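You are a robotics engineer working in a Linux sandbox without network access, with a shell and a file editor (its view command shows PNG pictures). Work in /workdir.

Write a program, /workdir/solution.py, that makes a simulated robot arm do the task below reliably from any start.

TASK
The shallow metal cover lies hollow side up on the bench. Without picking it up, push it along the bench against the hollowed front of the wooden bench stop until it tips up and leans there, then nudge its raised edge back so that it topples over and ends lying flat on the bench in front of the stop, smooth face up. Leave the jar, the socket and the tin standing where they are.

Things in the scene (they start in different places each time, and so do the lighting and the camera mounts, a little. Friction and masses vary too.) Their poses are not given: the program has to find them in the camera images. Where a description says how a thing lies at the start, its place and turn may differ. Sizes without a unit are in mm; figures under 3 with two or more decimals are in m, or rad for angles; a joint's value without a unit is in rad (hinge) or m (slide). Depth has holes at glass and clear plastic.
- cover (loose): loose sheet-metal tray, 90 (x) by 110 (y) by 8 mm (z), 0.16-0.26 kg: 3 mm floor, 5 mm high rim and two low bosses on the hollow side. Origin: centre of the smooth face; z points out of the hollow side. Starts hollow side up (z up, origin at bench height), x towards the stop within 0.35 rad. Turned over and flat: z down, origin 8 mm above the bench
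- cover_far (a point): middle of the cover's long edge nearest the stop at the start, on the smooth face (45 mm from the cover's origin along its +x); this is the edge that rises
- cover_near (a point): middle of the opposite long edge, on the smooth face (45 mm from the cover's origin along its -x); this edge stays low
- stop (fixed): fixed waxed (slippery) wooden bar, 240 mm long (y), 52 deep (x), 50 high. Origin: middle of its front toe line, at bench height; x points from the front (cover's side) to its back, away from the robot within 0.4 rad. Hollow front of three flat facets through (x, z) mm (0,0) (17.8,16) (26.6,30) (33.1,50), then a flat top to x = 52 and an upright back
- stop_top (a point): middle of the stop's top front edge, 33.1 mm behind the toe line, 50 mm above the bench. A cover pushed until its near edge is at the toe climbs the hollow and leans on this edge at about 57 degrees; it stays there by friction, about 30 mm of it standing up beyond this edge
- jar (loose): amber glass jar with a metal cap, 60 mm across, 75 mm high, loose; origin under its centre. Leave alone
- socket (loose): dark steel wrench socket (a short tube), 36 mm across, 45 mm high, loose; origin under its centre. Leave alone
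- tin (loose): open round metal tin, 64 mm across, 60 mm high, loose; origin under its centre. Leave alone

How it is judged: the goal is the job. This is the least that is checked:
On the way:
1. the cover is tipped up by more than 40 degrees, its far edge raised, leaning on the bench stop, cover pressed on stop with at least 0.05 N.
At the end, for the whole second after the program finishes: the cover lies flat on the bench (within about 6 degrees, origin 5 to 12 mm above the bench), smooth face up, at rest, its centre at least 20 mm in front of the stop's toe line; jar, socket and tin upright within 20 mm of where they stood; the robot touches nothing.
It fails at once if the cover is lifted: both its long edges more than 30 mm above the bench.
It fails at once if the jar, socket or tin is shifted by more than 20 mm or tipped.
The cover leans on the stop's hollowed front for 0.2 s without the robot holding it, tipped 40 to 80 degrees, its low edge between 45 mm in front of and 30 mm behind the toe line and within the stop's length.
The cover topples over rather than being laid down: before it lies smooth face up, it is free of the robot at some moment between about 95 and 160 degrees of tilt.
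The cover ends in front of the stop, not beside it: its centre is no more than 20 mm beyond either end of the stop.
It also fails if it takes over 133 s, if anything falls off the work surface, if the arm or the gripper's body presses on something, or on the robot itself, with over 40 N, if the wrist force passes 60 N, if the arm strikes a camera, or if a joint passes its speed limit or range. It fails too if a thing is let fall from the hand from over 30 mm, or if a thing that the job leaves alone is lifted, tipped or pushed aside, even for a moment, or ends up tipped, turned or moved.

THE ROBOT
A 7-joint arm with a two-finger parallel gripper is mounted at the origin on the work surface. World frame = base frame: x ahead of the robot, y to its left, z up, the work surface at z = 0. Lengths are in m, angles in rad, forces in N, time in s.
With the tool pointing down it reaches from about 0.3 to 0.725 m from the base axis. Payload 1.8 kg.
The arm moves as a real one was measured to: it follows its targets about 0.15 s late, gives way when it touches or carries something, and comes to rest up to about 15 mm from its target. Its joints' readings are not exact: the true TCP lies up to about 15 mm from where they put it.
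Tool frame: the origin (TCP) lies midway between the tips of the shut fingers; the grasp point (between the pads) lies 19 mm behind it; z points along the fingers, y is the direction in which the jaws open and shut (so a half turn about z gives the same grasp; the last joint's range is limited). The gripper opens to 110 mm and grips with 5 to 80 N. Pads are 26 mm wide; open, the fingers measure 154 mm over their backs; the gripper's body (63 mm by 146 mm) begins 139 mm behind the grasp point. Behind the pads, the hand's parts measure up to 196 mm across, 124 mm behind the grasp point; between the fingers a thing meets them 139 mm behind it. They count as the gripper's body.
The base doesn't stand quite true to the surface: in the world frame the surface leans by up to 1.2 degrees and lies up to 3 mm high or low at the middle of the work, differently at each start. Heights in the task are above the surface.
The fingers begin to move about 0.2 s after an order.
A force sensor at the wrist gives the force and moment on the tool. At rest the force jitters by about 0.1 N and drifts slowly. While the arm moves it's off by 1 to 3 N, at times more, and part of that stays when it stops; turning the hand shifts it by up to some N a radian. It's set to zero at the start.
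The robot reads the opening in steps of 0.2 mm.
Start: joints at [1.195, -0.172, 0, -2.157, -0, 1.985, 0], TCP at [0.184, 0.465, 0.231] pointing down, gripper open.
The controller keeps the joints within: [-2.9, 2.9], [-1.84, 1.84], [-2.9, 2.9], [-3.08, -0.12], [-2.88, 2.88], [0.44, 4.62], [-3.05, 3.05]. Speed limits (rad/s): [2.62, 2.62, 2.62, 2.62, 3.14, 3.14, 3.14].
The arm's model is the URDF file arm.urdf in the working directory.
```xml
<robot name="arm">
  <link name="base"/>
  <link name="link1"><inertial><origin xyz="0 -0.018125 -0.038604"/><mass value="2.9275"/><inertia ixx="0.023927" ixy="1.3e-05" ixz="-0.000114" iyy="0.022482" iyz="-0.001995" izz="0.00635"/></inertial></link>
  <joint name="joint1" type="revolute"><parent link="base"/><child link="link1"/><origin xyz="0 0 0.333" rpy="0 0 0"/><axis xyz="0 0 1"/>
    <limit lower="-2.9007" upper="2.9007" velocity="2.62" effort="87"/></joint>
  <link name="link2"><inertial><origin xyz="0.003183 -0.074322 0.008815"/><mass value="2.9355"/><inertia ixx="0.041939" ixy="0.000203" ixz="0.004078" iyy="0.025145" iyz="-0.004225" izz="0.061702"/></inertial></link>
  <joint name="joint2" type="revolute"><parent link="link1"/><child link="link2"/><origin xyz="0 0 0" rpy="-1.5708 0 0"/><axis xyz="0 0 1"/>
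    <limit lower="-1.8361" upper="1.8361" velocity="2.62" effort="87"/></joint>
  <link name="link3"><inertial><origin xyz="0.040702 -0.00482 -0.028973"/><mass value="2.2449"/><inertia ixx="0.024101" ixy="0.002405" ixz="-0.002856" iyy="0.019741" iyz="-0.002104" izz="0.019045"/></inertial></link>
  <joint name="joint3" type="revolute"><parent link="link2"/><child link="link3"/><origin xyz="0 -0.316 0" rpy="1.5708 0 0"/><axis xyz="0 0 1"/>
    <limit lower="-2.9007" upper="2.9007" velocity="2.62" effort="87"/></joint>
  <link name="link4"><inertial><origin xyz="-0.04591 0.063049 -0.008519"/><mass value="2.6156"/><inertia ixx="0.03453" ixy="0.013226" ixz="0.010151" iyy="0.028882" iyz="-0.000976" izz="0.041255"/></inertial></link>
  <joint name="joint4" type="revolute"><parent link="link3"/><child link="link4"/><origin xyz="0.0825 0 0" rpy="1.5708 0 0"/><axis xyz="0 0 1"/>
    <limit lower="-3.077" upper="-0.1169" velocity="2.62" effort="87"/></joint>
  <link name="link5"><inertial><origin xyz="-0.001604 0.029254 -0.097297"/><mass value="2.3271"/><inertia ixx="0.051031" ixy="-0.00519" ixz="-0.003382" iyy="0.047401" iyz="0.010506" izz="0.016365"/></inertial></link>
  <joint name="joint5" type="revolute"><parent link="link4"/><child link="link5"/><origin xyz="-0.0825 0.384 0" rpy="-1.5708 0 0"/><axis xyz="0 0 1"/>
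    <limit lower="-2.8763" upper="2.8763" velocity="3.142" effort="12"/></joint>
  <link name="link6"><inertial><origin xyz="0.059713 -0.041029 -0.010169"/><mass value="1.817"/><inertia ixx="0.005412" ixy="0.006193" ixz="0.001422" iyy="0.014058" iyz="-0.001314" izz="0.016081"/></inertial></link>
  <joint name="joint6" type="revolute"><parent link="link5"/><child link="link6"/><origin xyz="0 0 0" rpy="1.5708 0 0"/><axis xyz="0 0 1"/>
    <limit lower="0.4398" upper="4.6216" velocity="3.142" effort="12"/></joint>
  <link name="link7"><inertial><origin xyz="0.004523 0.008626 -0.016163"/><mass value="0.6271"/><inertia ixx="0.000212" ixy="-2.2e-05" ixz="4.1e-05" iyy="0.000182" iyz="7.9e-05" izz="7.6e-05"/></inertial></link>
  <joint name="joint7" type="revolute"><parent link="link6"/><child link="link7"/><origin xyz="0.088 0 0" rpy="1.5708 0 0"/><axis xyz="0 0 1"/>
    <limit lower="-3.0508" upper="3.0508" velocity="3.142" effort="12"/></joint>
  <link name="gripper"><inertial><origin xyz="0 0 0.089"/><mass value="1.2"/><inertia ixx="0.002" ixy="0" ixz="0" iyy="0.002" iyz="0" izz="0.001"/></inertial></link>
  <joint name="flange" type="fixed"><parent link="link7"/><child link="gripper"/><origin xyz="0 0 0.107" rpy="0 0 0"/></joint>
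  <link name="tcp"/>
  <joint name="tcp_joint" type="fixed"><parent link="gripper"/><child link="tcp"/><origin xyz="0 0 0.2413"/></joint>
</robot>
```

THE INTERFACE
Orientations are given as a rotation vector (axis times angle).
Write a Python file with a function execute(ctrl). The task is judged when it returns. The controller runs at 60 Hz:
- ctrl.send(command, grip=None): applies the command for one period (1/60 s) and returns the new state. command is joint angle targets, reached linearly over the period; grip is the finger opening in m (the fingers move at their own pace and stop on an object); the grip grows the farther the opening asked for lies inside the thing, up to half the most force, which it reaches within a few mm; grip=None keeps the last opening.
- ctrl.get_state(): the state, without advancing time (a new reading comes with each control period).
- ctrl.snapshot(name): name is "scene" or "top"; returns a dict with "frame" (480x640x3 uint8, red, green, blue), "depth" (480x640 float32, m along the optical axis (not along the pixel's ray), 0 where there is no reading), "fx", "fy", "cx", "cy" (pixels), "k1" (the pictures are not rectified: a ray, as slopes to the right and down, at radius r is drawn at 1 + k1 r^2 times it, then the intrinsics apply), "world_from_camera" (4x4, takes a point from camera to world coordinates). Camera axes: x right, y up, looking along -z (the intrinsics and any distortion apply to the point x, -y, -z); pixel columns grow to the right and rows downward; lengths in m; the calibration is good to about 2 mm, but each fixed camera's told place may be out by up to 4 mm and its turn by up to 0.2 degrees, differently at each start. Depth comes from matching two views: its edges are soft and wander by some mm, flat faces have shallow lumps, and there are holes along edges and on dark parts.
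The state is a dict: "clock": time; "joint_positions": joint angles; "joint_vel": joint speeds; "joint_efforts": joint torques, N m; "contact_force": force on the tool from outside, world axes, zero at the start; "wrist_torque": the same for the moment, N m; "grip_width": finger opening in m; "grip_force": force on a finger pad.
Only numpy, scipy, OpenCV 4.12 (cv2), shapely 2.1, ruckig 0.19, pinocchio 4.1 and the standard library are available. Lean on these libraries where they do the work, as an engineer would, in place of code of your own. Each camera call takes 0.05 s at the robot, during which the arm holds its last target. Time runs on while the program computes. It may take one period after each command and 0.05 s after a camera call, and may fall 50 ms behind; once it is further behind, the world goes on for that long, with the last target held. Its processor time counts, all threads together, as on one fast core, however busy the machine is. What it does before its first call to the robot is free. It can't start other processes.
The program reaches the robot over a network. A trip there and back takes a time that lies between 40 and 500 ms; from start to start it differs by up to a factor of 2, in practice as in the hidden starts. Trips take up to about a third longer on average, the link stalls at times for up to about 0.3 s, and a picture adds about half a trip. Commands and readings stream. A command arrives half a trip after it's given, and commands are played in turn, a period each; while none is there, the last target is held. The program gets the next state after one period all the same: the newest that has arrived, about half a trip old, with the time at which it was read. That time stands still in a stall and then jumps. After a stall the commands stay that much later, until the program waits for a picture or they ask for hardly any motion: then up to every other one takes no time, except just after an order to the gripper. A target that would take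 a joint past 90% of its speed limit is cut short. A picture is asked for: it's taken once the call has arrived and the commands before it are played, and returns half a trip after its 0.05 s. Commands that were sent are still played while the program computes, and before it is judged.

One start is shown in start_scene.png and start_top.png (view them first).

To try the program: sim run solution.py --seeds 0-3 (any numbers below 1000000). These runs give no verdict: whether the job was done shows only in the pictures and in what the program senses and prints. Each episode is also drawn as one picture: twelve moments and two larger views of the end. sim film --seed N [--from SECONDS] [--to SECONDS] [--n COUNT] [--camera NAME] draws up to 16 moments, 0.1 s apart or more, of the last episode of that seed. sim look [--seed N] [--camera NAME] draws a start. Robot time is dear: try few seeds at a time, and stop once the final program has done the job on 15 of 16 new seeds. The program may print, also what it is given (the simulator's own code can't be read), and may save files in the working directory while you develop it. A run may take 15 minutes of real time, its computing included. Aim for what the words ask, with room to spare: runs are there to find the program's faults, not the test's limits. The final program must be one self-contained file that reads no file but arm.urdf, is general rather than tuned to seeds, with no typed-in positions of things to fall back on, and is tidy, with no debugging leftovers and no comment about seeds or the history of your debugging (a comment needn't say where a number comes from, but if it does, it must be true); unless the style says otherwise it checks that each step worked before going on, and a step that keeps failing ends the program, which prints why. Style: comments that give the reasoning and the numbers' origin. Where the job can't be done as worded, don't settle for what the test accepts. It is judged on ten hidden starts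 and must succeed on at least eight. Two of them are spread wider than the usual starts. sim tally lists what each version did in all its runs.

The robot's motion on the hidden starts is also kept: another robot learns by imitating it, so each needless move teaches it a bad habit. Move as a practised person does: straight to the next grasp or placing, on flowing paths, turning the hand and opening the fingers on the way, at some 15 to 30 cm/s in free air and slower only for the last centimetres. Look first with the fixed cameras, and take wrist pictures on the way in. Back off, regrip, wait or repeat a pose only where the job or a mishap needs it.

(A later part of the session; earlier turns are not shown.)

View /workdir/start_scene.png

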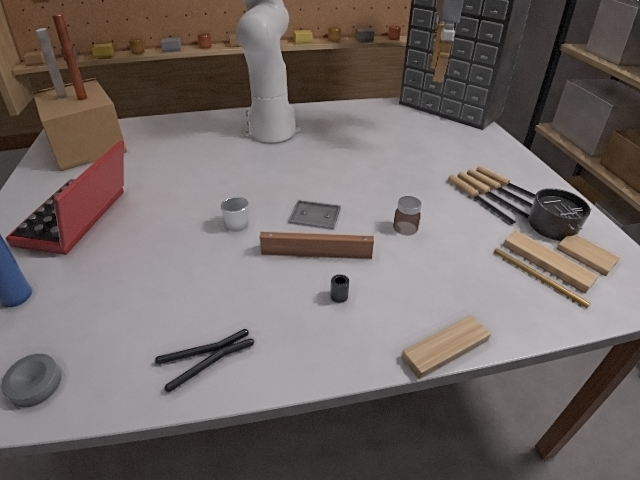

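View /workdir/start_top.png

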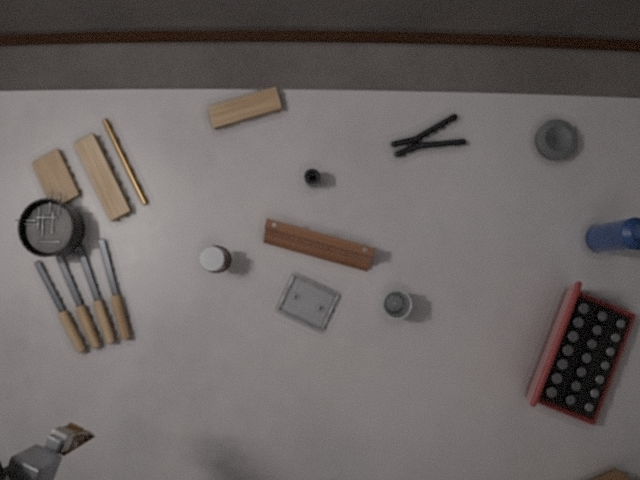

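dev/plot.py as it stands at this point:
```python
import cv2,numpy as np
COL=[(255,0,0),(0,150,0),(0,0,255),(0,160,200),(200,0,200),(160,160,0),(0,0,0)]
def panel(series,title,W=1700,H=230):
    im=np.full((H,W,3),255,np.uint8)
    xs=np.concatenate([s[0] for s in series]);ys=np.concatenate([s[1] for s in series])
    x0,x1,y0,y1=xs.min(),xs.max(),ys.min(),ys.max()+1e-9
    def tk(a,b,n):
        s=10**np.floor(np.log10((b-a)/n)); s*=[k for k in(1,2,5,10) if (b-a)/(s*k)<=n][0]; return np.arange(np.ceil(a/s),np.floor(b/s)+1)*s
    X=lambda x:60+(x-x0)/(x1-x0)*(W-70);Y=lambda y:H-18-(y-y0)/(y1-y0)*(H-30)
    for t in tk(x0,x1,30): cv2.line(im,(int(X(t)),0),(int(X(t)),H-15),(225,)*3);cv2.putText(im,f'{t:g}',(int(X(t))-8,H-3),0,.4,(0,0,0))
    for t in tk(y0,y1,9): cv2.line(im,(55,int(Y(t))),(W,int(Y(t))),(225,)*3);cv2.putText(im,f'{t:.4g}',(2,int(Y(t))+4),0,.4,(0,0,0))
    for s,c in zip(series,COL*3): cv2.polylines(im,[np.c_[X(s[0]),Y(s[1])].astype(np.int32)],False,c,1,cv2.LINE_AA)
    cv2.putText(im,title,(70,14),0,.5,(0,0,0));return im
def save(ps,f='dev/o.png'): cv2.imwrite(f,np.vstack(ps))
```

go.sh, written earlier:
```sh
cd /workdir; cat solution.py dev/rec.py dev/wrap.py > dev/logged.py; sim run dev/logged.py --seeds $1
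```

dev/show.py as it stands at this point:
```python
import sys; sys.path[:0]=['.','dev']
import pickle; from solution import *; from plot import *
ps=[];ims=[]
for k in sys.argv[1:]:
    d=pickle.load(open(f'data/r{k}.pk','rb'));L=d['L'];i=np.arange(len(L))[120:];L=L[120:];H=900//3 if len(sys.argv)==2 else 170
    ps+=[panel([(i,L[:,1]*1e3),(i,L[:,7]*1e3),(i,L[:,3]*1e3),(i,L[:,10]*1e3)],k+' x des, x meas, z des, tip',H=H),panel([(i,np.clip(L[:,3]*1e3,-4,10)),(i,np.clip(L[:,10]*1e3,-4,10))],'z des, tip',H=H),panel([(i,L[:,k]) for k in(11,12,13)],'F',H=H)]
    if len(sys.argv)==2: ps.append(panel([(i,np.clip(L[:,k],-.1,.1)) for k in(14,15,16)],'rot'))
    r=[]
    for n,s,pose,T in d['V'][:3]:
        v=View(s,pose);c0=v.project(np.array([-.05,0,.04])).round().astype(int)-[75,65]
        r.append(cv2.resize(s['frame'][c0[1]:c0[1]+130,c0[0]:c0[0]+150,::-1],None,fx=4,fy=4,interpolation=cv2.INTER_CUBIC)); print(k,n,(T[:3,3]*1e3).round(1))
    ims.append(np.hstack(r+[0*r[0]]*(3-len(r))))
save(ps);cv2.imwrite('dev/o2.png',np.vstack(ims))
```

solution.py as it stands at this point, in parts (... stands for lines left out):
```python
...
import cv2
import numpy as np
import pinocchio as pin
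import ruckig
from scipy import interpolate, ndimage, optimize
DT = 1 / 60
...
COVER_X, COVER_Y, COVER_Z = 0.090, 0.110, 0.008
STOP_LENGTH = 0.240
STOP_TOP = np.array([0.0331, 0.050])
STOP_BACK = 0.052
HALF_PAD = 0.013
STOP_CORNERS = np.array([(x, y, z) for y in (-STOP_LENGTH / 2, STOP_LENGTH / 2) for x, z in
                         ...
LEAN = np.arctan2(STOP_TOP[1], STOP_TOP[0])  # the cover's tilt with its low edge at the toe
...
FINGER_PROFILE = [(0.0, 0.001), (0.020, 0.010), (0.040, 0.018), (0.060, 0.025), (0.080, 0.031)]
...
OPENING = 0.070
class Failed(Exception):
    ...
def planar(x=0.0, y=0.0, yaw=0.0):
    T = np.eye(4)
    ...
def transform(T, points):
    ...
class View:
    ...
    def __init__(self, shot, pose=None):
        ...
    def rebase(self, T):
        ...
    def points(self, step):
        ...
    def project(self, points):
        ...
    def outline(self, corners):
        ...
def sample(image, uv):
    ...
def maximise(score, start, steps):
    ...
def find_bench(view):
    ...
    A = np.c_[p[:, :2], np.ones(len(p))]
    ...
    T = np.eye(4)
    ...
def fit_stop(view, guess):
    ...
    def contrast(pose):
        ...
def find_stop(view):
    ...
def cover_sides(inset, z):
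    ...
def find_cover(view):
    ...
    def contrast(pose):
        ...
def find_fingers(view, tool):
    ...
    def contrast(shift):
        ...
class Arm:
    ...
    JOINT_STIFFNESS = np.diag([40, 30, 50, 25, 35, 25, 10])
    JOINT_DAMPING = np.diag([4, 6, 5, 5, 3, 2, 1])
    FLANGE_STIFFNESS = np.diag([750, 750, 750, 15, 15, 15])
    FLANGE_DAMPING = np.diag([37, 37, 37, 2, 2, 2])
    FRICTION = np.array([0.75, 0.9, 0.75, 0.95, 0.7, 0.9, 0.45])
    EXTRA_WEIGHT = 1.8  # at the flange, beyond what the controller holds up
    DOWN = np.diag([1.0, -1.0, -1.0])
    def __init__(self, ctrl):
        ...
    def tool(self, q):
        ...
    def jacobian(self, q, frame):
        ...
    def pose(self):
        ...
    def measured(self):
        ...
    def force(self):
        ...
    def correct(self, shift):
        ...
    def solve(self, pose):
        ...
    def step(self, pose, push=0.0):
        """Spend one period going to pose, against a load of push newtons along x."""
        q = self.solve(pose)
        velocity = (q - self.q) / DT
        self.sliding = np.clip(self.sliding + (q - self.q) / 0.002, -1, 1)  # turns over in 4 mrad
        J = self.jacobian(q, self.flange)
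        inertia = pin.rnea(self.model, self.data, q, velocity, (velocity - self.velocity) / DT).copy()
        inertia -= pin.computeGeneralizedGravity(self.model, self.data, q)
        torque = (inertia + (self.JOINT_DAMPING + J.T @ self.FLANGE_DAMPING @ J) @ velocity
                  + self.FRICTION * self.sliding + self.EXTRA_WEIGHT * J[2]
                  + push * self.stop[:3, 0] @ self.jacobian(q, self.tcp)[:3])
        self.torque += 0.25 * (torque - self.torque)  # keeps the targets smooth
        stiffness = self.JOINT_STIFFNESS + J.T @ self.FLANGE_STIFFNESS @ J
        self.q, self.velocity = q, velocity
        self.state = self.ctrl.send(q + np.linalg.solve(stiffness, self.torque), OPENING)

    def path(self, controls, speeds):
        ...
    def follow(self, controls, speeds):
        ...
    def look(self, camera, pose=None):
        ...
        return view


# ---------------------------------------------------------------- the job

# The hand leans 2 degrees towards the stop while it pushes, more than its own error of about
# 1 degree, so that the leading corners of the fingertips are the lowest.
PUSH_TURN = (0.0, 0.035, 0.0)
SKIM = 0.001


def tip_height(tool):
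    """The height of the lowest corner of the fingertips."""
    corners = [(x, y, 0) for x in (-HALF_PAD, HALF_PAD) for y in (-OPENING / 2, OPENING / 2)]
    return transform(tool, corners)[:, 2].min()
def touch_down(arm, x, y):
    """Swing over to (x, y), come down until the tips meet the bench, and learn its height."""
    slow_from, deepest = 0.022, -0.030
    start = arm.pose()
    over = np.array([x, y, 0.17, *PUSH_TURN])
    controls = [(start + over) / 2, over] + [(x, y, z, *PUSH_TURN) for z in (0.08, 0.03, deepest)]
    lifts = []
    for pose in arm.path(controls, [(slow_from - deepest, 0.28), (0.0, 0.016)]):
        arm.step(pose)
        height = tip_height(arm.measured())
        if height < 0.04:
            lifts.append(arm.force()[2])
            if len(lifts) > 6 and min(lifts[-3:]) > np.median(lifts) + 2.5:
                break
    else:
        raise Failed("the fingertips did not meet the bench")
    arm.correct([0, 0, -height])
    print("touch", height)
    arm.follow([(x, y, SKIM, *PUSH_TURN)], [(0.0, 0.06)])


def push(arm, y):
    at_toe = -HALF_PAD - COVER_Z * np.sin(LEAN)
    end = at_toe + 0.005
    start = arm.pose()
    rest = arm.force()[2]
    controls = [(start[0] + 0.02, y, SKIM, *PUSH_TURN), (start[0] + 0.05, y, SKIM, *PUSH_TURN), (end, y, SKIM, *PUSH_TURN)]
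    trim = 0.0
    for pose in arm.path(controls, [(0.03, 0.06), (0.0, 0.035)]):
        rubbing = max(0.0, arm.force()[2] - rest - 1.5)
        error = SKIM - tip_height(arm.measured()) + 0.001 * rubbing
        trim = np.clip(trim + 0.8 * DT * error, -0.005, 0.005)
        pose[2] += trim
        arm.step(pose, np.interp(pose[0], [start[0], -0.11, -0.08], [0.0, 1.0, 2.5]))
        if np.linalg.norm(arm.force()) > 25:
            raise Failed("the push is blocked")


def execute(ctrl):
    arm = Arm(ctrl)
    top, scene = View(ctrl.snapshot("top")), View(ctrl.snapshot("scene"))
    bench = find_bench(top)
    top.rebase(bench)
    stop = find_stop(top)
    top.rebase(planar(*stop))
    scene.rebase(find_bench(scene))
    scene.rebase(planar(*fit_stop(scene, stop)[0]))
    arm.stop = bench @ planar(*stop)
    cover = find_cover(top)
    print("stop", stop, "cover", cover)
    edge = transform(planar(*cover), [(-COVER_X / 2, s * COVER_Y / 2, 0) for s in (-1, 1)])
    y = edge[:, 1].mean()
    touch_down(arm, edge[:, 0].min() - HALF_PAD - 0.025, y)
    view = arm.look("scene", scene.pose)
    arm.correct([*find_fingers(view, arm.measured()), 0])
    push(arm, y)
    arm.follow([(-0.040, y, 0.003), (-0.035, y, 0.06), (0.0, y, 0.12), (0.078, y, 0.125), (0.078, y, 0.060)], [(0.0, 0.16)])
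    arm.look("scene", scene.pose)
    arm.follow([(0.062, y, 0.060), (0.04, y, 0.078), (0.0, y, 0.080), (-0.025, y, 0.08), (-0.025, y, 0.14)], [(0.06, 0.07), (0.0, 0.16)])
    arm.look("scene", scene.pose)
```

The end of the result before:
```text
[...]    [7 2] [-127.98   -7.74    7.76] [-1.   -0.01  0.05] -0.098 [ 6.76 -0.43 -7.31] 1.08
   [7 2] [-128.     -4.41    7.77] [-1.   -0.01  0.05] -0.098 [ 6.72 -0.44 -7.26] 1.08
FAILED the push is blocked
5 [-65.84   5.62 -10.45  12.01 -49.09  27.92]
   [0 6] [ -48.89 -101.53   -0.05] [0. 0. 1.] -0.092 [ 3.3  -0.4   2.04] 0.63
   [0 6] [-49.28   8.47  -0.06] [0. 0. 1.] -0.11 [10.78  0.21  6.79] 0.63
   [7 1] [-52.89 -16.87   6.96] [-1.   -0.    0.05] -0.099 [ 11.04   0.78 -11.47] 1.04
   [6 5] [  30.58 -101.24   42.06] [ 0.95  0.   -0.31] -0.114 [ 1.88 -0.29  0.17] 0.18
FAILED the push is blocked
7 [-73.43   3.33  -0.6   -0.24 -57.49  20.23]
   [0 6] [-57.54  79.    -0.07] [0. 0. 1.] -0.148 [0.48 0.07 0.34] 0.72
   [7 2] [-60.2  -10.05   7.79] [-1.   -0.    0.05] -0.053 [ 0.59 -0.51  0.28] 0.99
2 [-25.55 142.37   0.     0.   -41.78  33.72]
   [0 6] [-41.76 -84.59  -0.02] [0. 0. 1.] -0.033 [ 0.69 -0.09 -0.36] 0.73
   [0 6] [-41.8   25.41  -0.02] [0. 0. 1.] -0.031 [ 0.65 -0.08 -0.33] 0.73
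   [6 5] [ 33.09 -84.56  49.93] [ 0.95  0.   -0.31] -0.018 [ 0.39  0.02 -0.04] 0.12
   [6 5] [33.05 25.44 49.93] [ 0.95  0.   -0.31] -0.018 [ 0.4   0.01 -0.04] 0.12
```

```bash
cd /workdir; cat > dev/e2_body.py <<'E'
def push(arm,y):
    turn=(0,.02,0)
    for x,z,v in [(-.17,.003,.06),(-.062,.003,.06),(-.062,.011,.008),(-.045,.012,.02),(-.03,.014,.02),(-.02,.010,.02)]:
        print(len(_L),x,z)
        for pose in arm.path([(x,y,z,*turn)],[(0,v)]): arm.step(pose,np.interp(pose[0],[-.12,-.09],[.5,2.]))
        for i in range(10): arm.step(pose,np.interp(pose[0],[-.12,-.09],[.5,2.]))
    for i in range(40): arm.step(pose,2.)
    arm.look('scene',_V[0][2])
    arm.follow([(-.11,y,.005,*turn)],[(0,.08)])
    arm.look('scene',_V[0][2])
    raise Failed('done')
E
cat solution.py dev/e2_body.py dev/rec.py dev/wrap.py > dev/e2.py; sim run dev/e2.py --seeds 1 | tail -10;  python3 dev/show.py 543637
```

View /workdir/dev/o.png

View /workdir/dev/o2.png

```text
    fingers [-0.00618149  0.01342389] 0.7461281418800354
    303 -0.17 0.003
    364 -0.062 0.003
    496 -0.062 0.011
    571 -0.045 0.012
    640 -0.03 0.014
    703 -0.02 0.01
    log 543637
seed 1 drawn, picture: /workdir/pics/film_10_1.png
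1 run
543637 303 [-198.6   -8.4    1.2]
543637 802 [-37.3  -6.1  15.4]
543637 894 [-109.3   -7.2    4.5]
```

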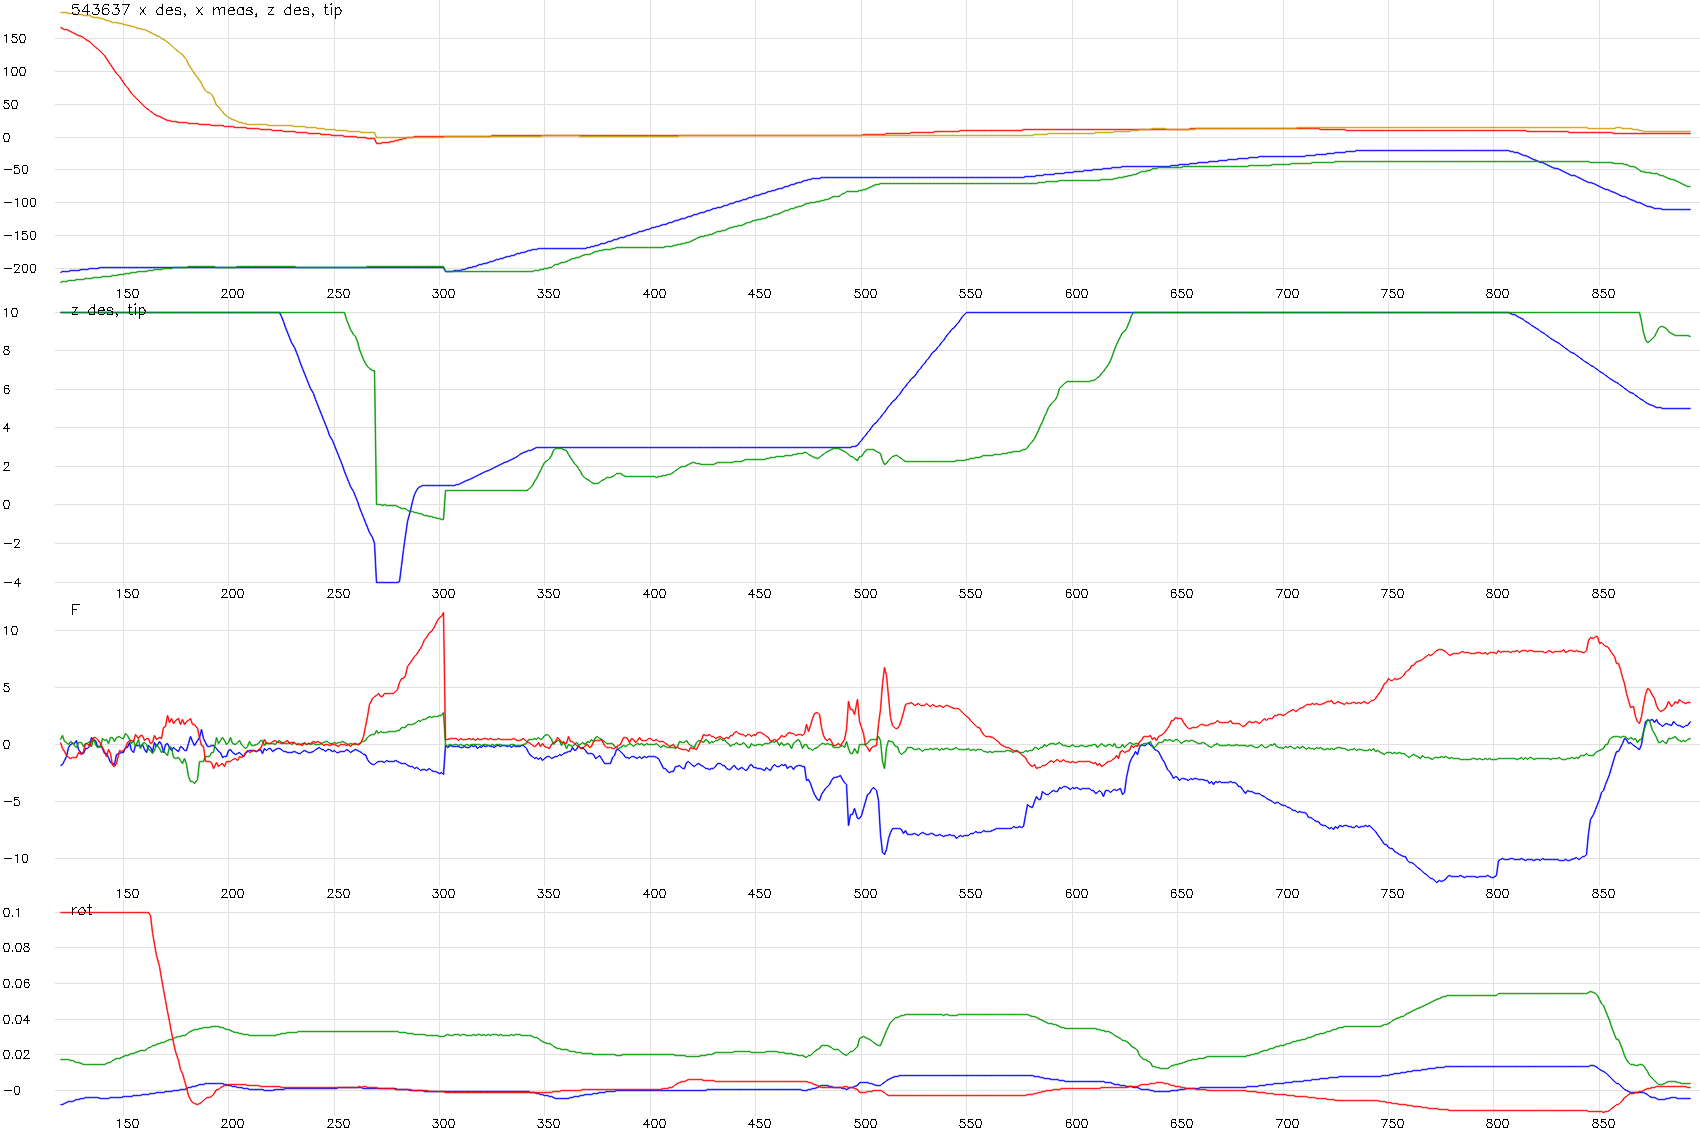

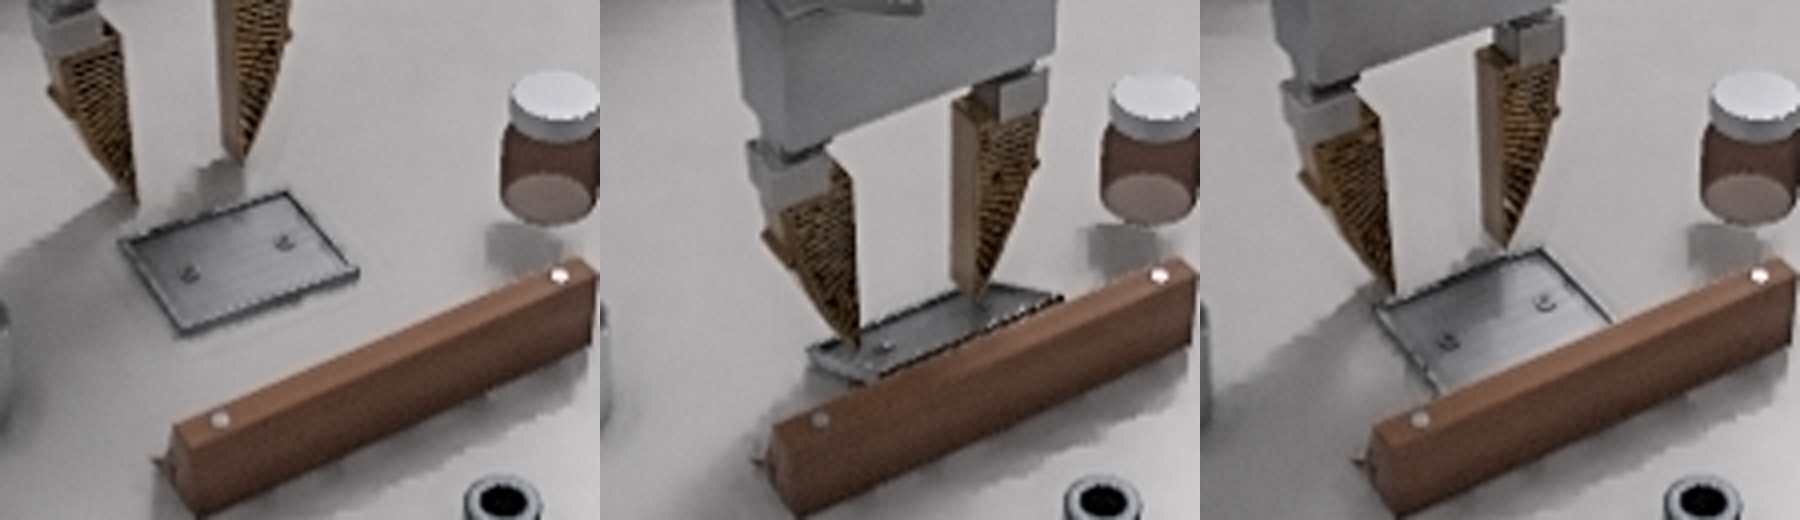

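```bash
cd /workdir; python3 - <<'E'
s=open('solution.py').read()
a=s.index('def push(arm, y):');b=s.index('def execute')
s=s[:a]+'''def push(arm, y):
    at_toe = -HALF_PAD - COVER_Z * np.sin(LEAN)
    end = at_toe + 0.005
    start = arm.pose()
    rest = arm.force()[2]
    controls = [(start[0] + 0.02, y, SKIM, *PUSH_TURN), (start[0] + 0.05, y, SKIM, *PUSH_TURN), (end, y, SKIM, *PUSH_TURN)]
    trim = 0.0
    for pose in arm.path(controls, [(end - start[0] - 0.03, 0.06), (0.025, 0.09), (0.0, 0.04)]):
        if pose[0] < -0.085:
            rubbing = max(0.0, arm.force()[2] - rest - 1.5)
            error = SKIM - tip_height(arm.measured()) + 0.001 * rubbing
            trim = np.clip(trim + 0.8 * DT * error, -0.003, 0.003)
        pose[2] += trim + np.interp(pose[0], [-0.055, -0.03], [0, -0.001])
        arm.step(pose, np.interp(pose[0], [start[0], start[0] + 0.03, -0.112, -0.100, -0.088, -0.076, -0.062, -0.048], [0, 1.5, 1.5, 3.0, 4.0, 7.0, 6.0, 2.0]))
        if np.linalg.norm(arm.force()) > 25:
            raise Failed("the push is blocked")


'''+s[b:]
s=s.replace('SKIM = 0.001','SKIM = 0.002').replace('PUSH_TURN = (0.0, 0.035, 0.0)','PUSH_TURN = (0.0, 0.02, 0.0)').replace('/ 0.002, -1, 1)  # turns over in 4 mrad','/ 0.001, -1, 1)  # turns over in 2 mrad').replace('arm.correct([0, 0, -height])','arm.correct([0, 0, -height - 0.0005])')
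open('solution.py','w').write(s)
E
sh dev/go.sh 1-3
```

```text
seed 1: ran (17.9 s, 0.08 s of it while the program computed)
  peaks (forces smoothed over 0.04 s; joint_speed as a share of its limit): {'wrist_N': 13.15, 'joint_speed': 0.29}
  printed:
    stop [0.60756194 0.02320764 0.3594562 ] cover [-0.11213843 -0.00975371 -0.0600055 ]
    touch 0.007143835298218274
    fingers [-0.00668333  0.01372598] 0.7404875159263611
    log 543637
seed 2: ran (17.68 s, 0.08 s of it while the program computed)
  peaks (forces smoothed over 0.04 s; joint_speed as a share of its limit): {'wrist_N': 14.76, 'joint_speed': 0.29}
  printed:
    stop [ 0.59177378 -0.00145975 -0.32504861] cover [-0.10162948  0.01379847 -0.30857353]
    touch 0.001610857620829612
    fingers [-0.00196484 -0.00235156] 0.7311399579048157
    log 528791
seed 3: ran (17.85 s, 0.09 s of it while the program computed)
  peaks (forces smoothed over 0.04 s; joint_speed as a share of its limit): {'wrist_N': 12.09, 'joint_speed': 0.32}
  printed:
    stop [ 0.6350113  -0.09487348  0.06813067] cover [-0.1241281  -0.00849181 -0.24638544]
    touch -0.0010083239159155045
    fingers [-0.00883535  0.00386647] 0.6133450269699097
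    log 522094
seed 1 drawn, picture: /workdir/pics/film_13_1.png
seed 2 drawn, picture: /workdir/pics/film_13_2.png
seed 3 drawn, picture: /workdir/pics/film_13_3.png
3 run
```

```bash
cd /workdir; sed -i 's/i=np.arange(len(L))\[120:\];L=L\[120:\]/i=np.arange(len(L))[200:];L=L[200:]/' dev/show.py; python3 dev/show.py 543637 528791 522094
```

View /workdir/dev/o.png

View /workdir/dev/o2.png

```text
543637 304 [-198.6   -8.7    1.8]
543637 605 [82.7 -8.  55.7]
543637 742 [-24.7  -6.5 142.1]
528791 299 [-198.8   27.7    1.5]
528791 596 [82.7 28.5 55.7]
528791 733 [-25.2  28.  142.1]
522094 336 [-219.6    2.5    1.1]
522094 651 [83.2  1.9 55.7]
522094 788 [-24.9   2.9 141.9]
```

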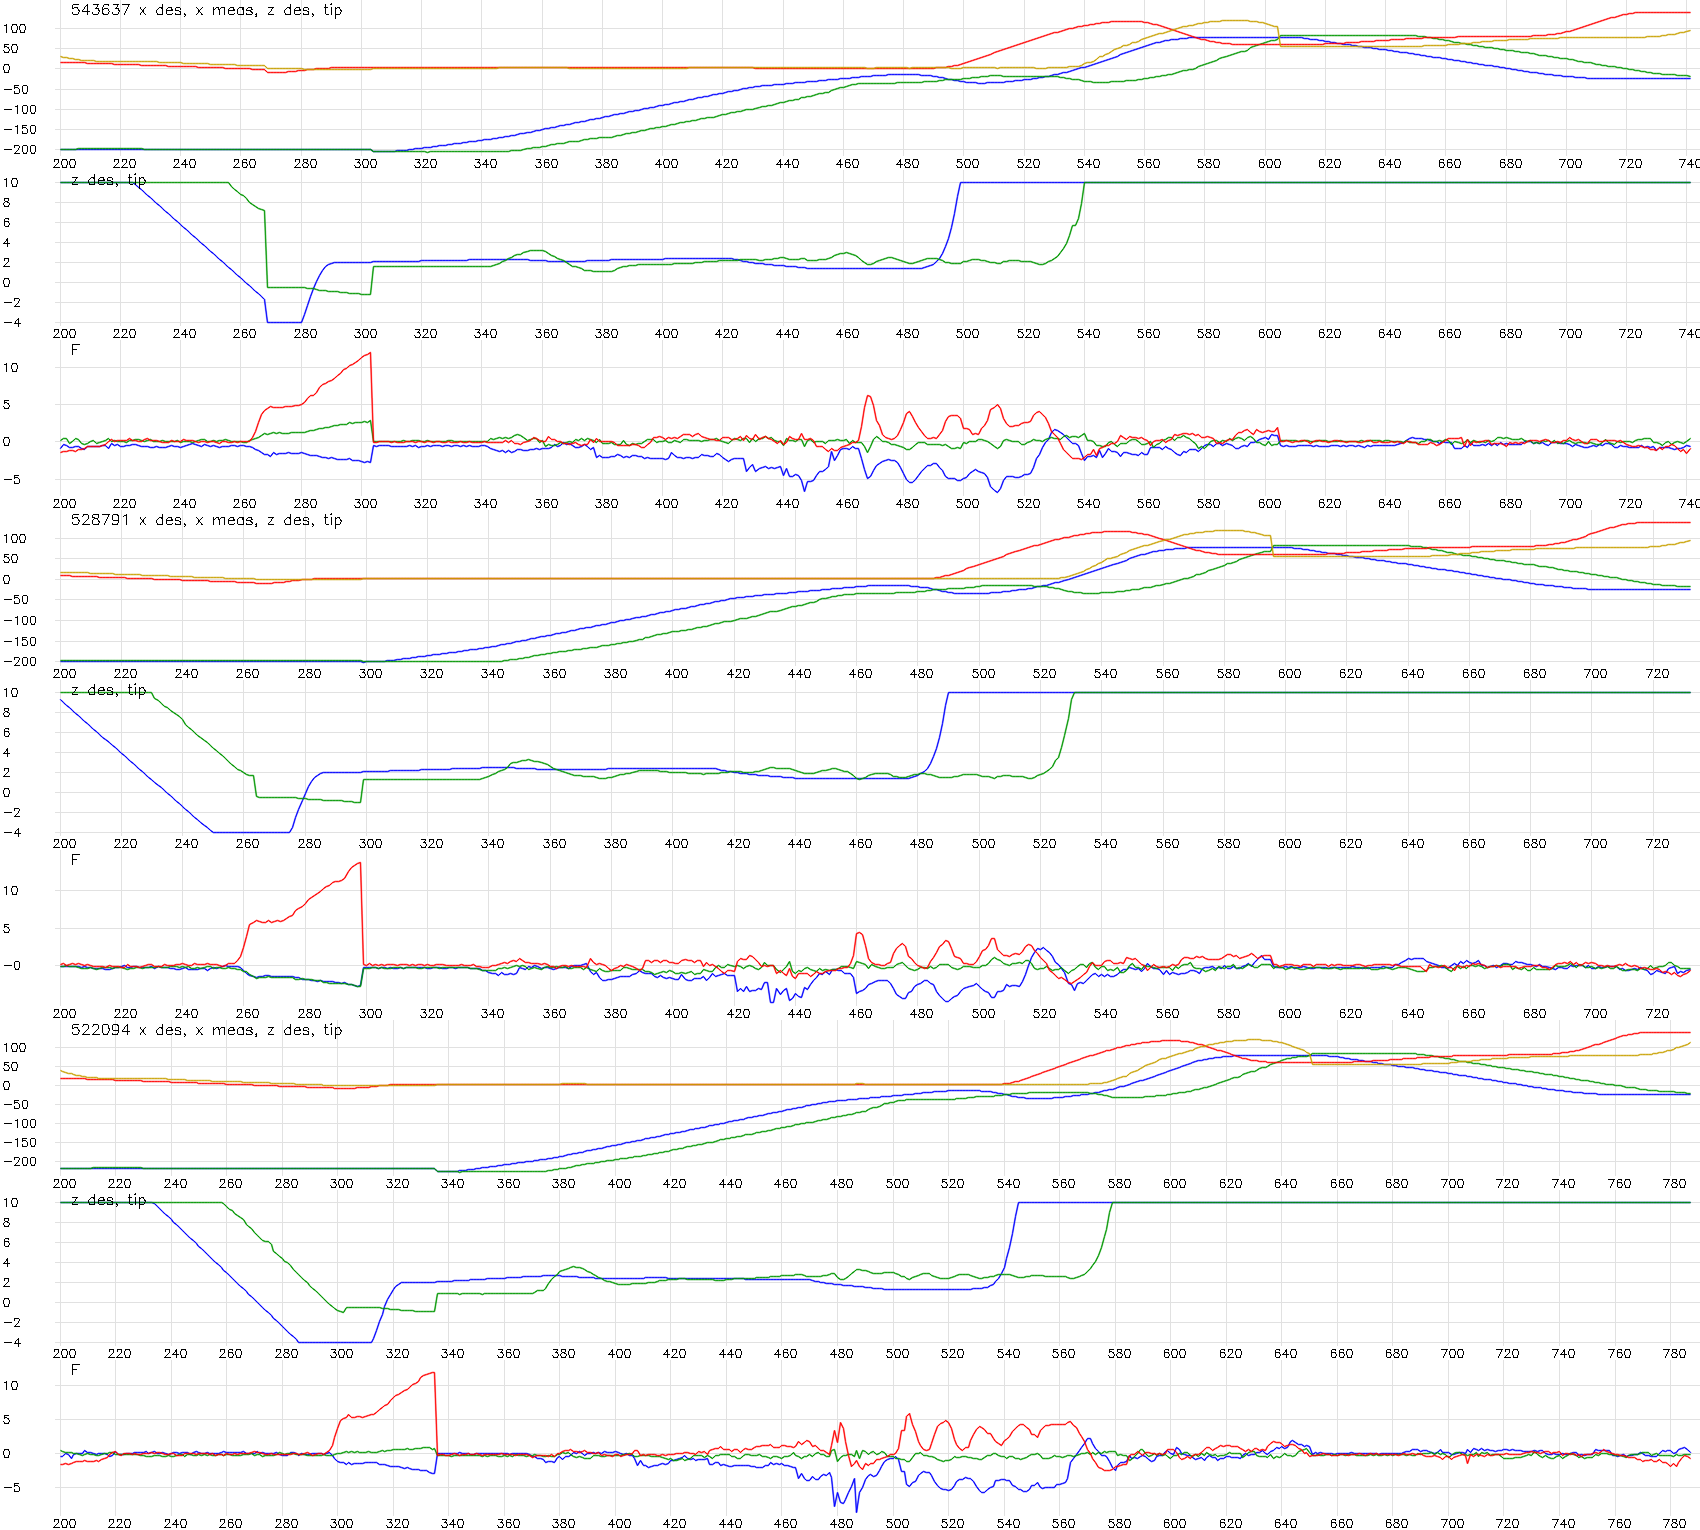

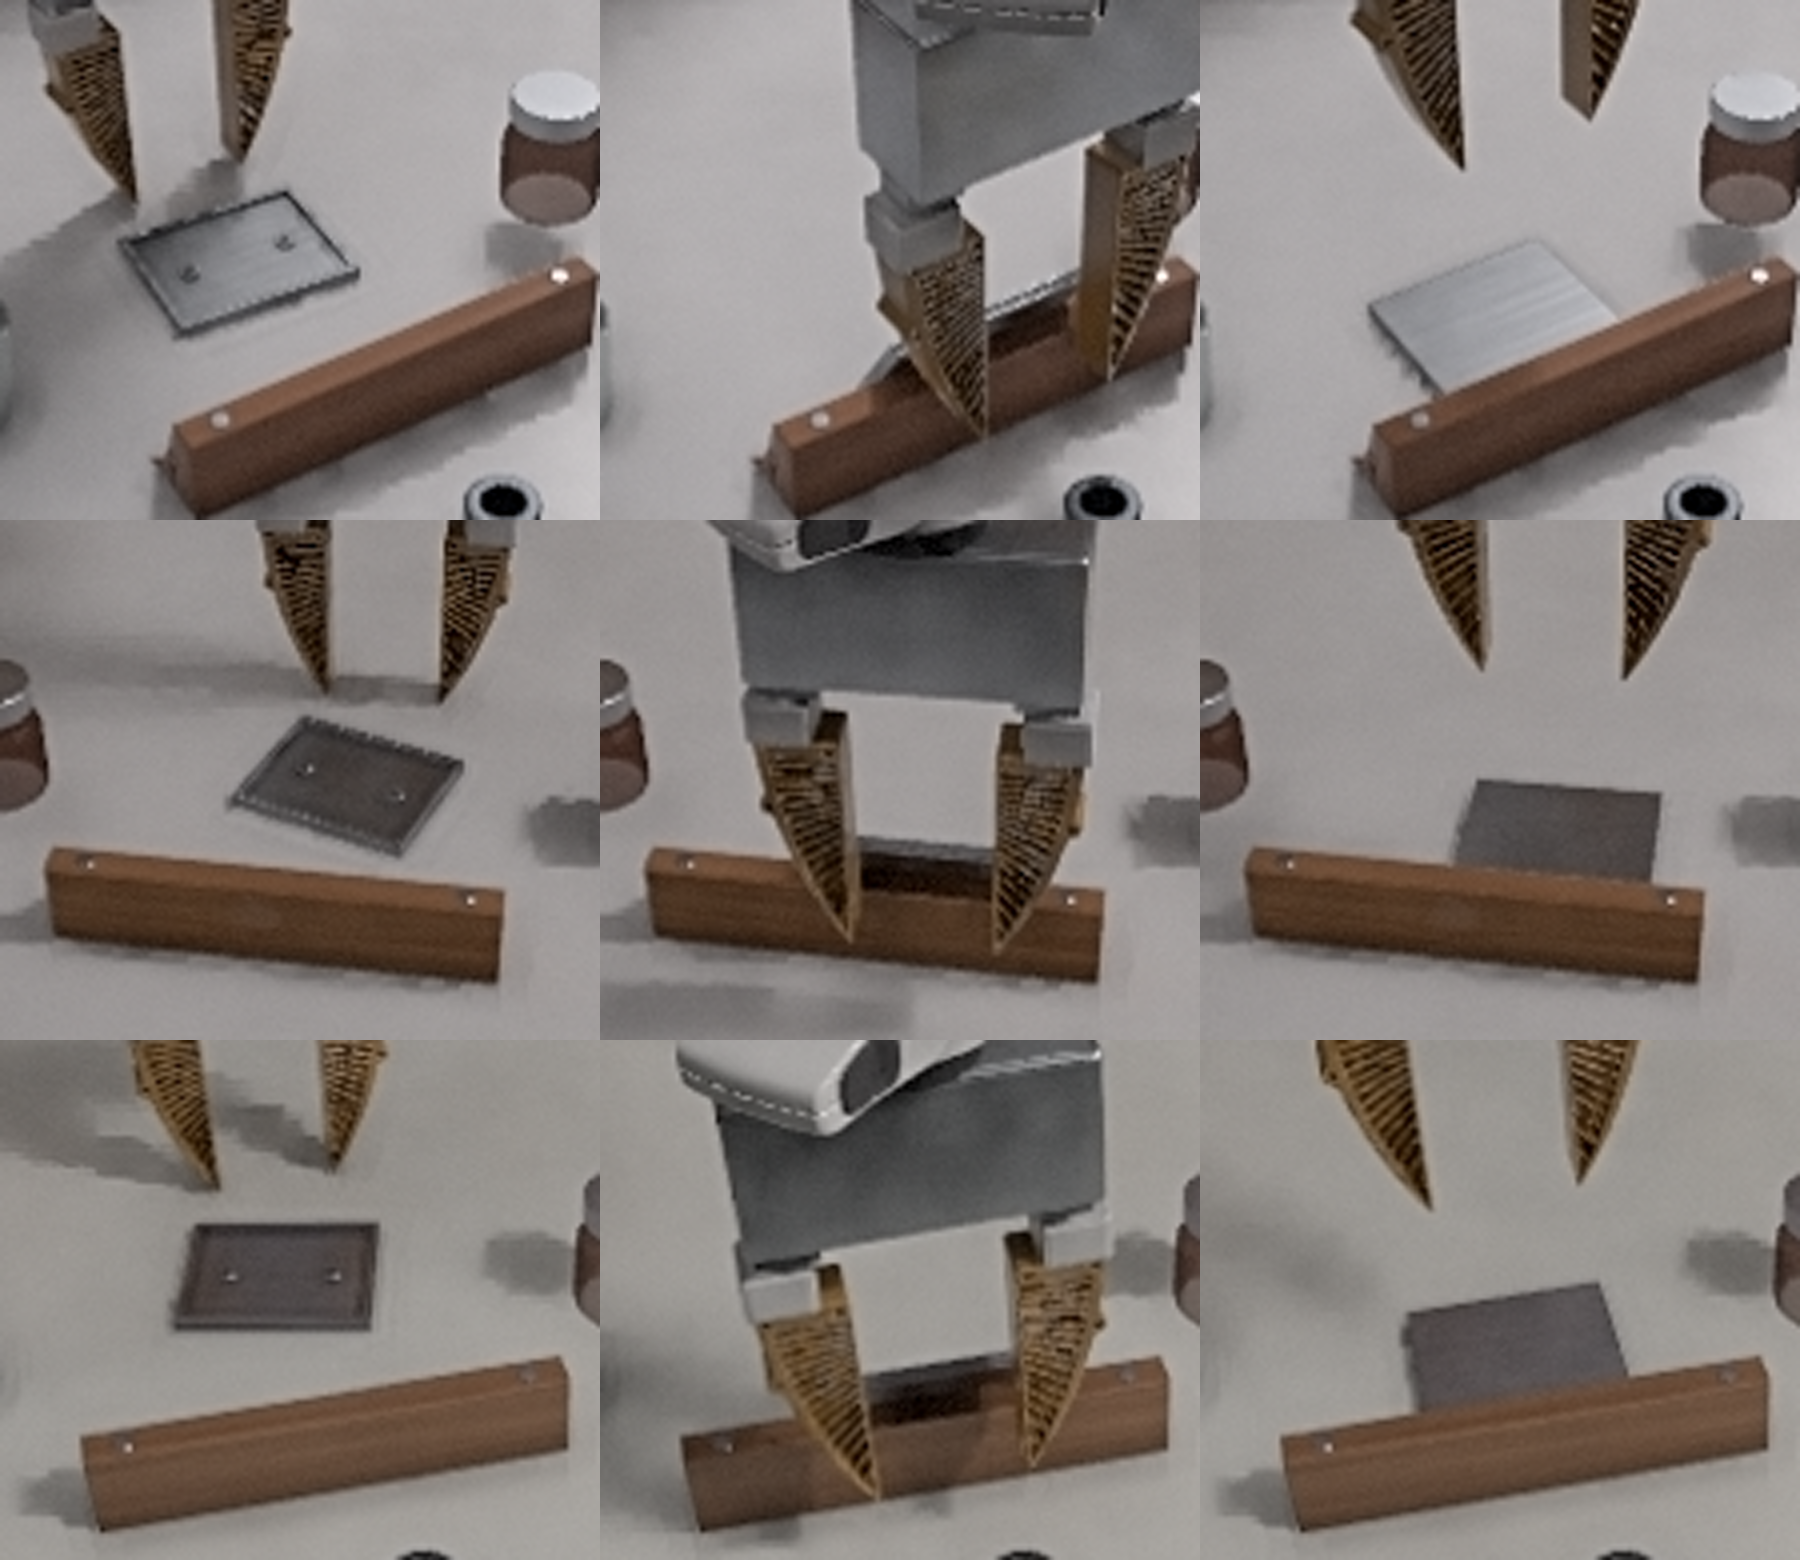

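```bash
cd /workdir; cat > dev/a7.py <<'E'
import sys; sys.path[:0]=['.','dev']
import pickle; from solution import *; from plot import *
np.set_printoptions(precision=2,suppress=True,linewidth=160)
model=pin.buildModelFromUrdf('arm.urdf');data=model.createData();fl=model.getFrameId('gripper')
ims=[]
for k in ('543637','528791','522094'):
    d=pickle.load(open(f'data/r{k}.pk','rb'))
    g=lambda k:np.array([l[1][k] for l in d['log']])
    t=g('clock');u=np.unique(t,return_index=True)[1];t=t[u];Q,V,E,F=[g(n)[u] for n in('joint_positions','joint_vel','joint_efforts','contact_force')]
    A=np.gradient(V,t,axis=0);A=ndimage.uniform_filter1d(A,5,axis=0);ok=(np.gradient(t)<.04)&(np.linalg.norm(F,axis=1)<2)
    R=ndimage.uniform_filter1d(E,5,axis=0)-np.array([pin.rnea(model,data,q,v,a).copy() for q,v,a in zip(Q,V,A)])
    Jz=np.array([pin.computeFrameJacobian(model,data,q,fl,pin.LOCAL_WORLD_ALIGNED)[2].copy() for q in Q])
    for j in (0,1,3,5,6):
        m=ok&(abs(V[:,j])>.02);X=np.c_[np.sign(V[m,j]),V[m,j],A[m,j],Jz[m,j] if j in(1,3) else np.ones(m.sum())]
        c=np.linalg.lstsq(X,R[m,j],rcond=None)[0];print(k,j+1,'fric,visc,arm,bias',c,(X@c-R[m,j]).std().round(2))
    r=[]
    for s in [d['shots'][1][2]]+[v[1] for v in d['V'][1:]]:
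        v=View(s,d['V'][0][2]);p=v.points(1);im=np.full((400,600,3),255,np.uint8)
        p=p[abs(p[:,1]-d['L'][-1,2])<.022]
        for x,_,z in p: cv2.circle(im,(int((x+.2)*2000),int(350-z*3000)),1,(255,0,0),-1)
        for z in(0,.003,.008,.05,.075):cv2.line(im,(0,int(350-z*3000)),(600,int(350-z*3000)),(0,0,255))
        for x in(-.1,0,.05):cv2.line(im,(int((x+.2)*2000),0),(int((x+.2)*2000),400),(0,200,0))
        r.append(im)
    ims.append(np.hstack(r))
save(ims)
E
python3 dev/a7.py
```

View /workdir/dev/o.png

```text
543637 1 fric,visc,arm,bias [0.87 0.02 0.47 0.03] 0.14
543637 2 fric,visc,arm,bias [1.19 0.02 0.33 2.65] 0.25
543637 4 fric,visc,arm,bias [ 1.03 -0.12  0.08  1.84] 0.21
543637 6 fric,visc,arm,bias [0.85 0.15 0.02 0.06] 0.09
543637 7 fric,visc,arm,bias [ 0.5   0.03  0.03 -0.01] 0.01
528791 1 fric,visc,arm,bias [ 0.87 -0.9  -0.05 -0.6 ] 0.11
528791 2 fric,visc,arm,bias [1.17 0.11 0.3  3.41] 0.23
528791 4 fric,visc,arm,bias [0.91 0.13 0.03 1.21] 0.22
528791 6 fric,visc,arm,bias [ 0.82  0.23  0.04 -0.  ] 0.11
528791 7 fric,visc,arm,bias [ 0.51 -0.15  0.03 -0.01] 0.01
522094 1 fric,visc,arm,bias [ 0.89 -0.69 -0.17 -0.24] 0.14
522094 2 fric,visc,arm,bias [ 1.2  -0.12  0.25  3.78] 0.28
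522094 4 fric,visc,arm,bias [0.89 0.03 0.01 0.96] 0.23
522094 6 fric,visc,arm,bias [ 0.82  0.21  0.02 -0.03] 0.11
522094 7 fric,visc,arm,bias [ 0.49  0.06  0.04 -0.01] 0.01
```

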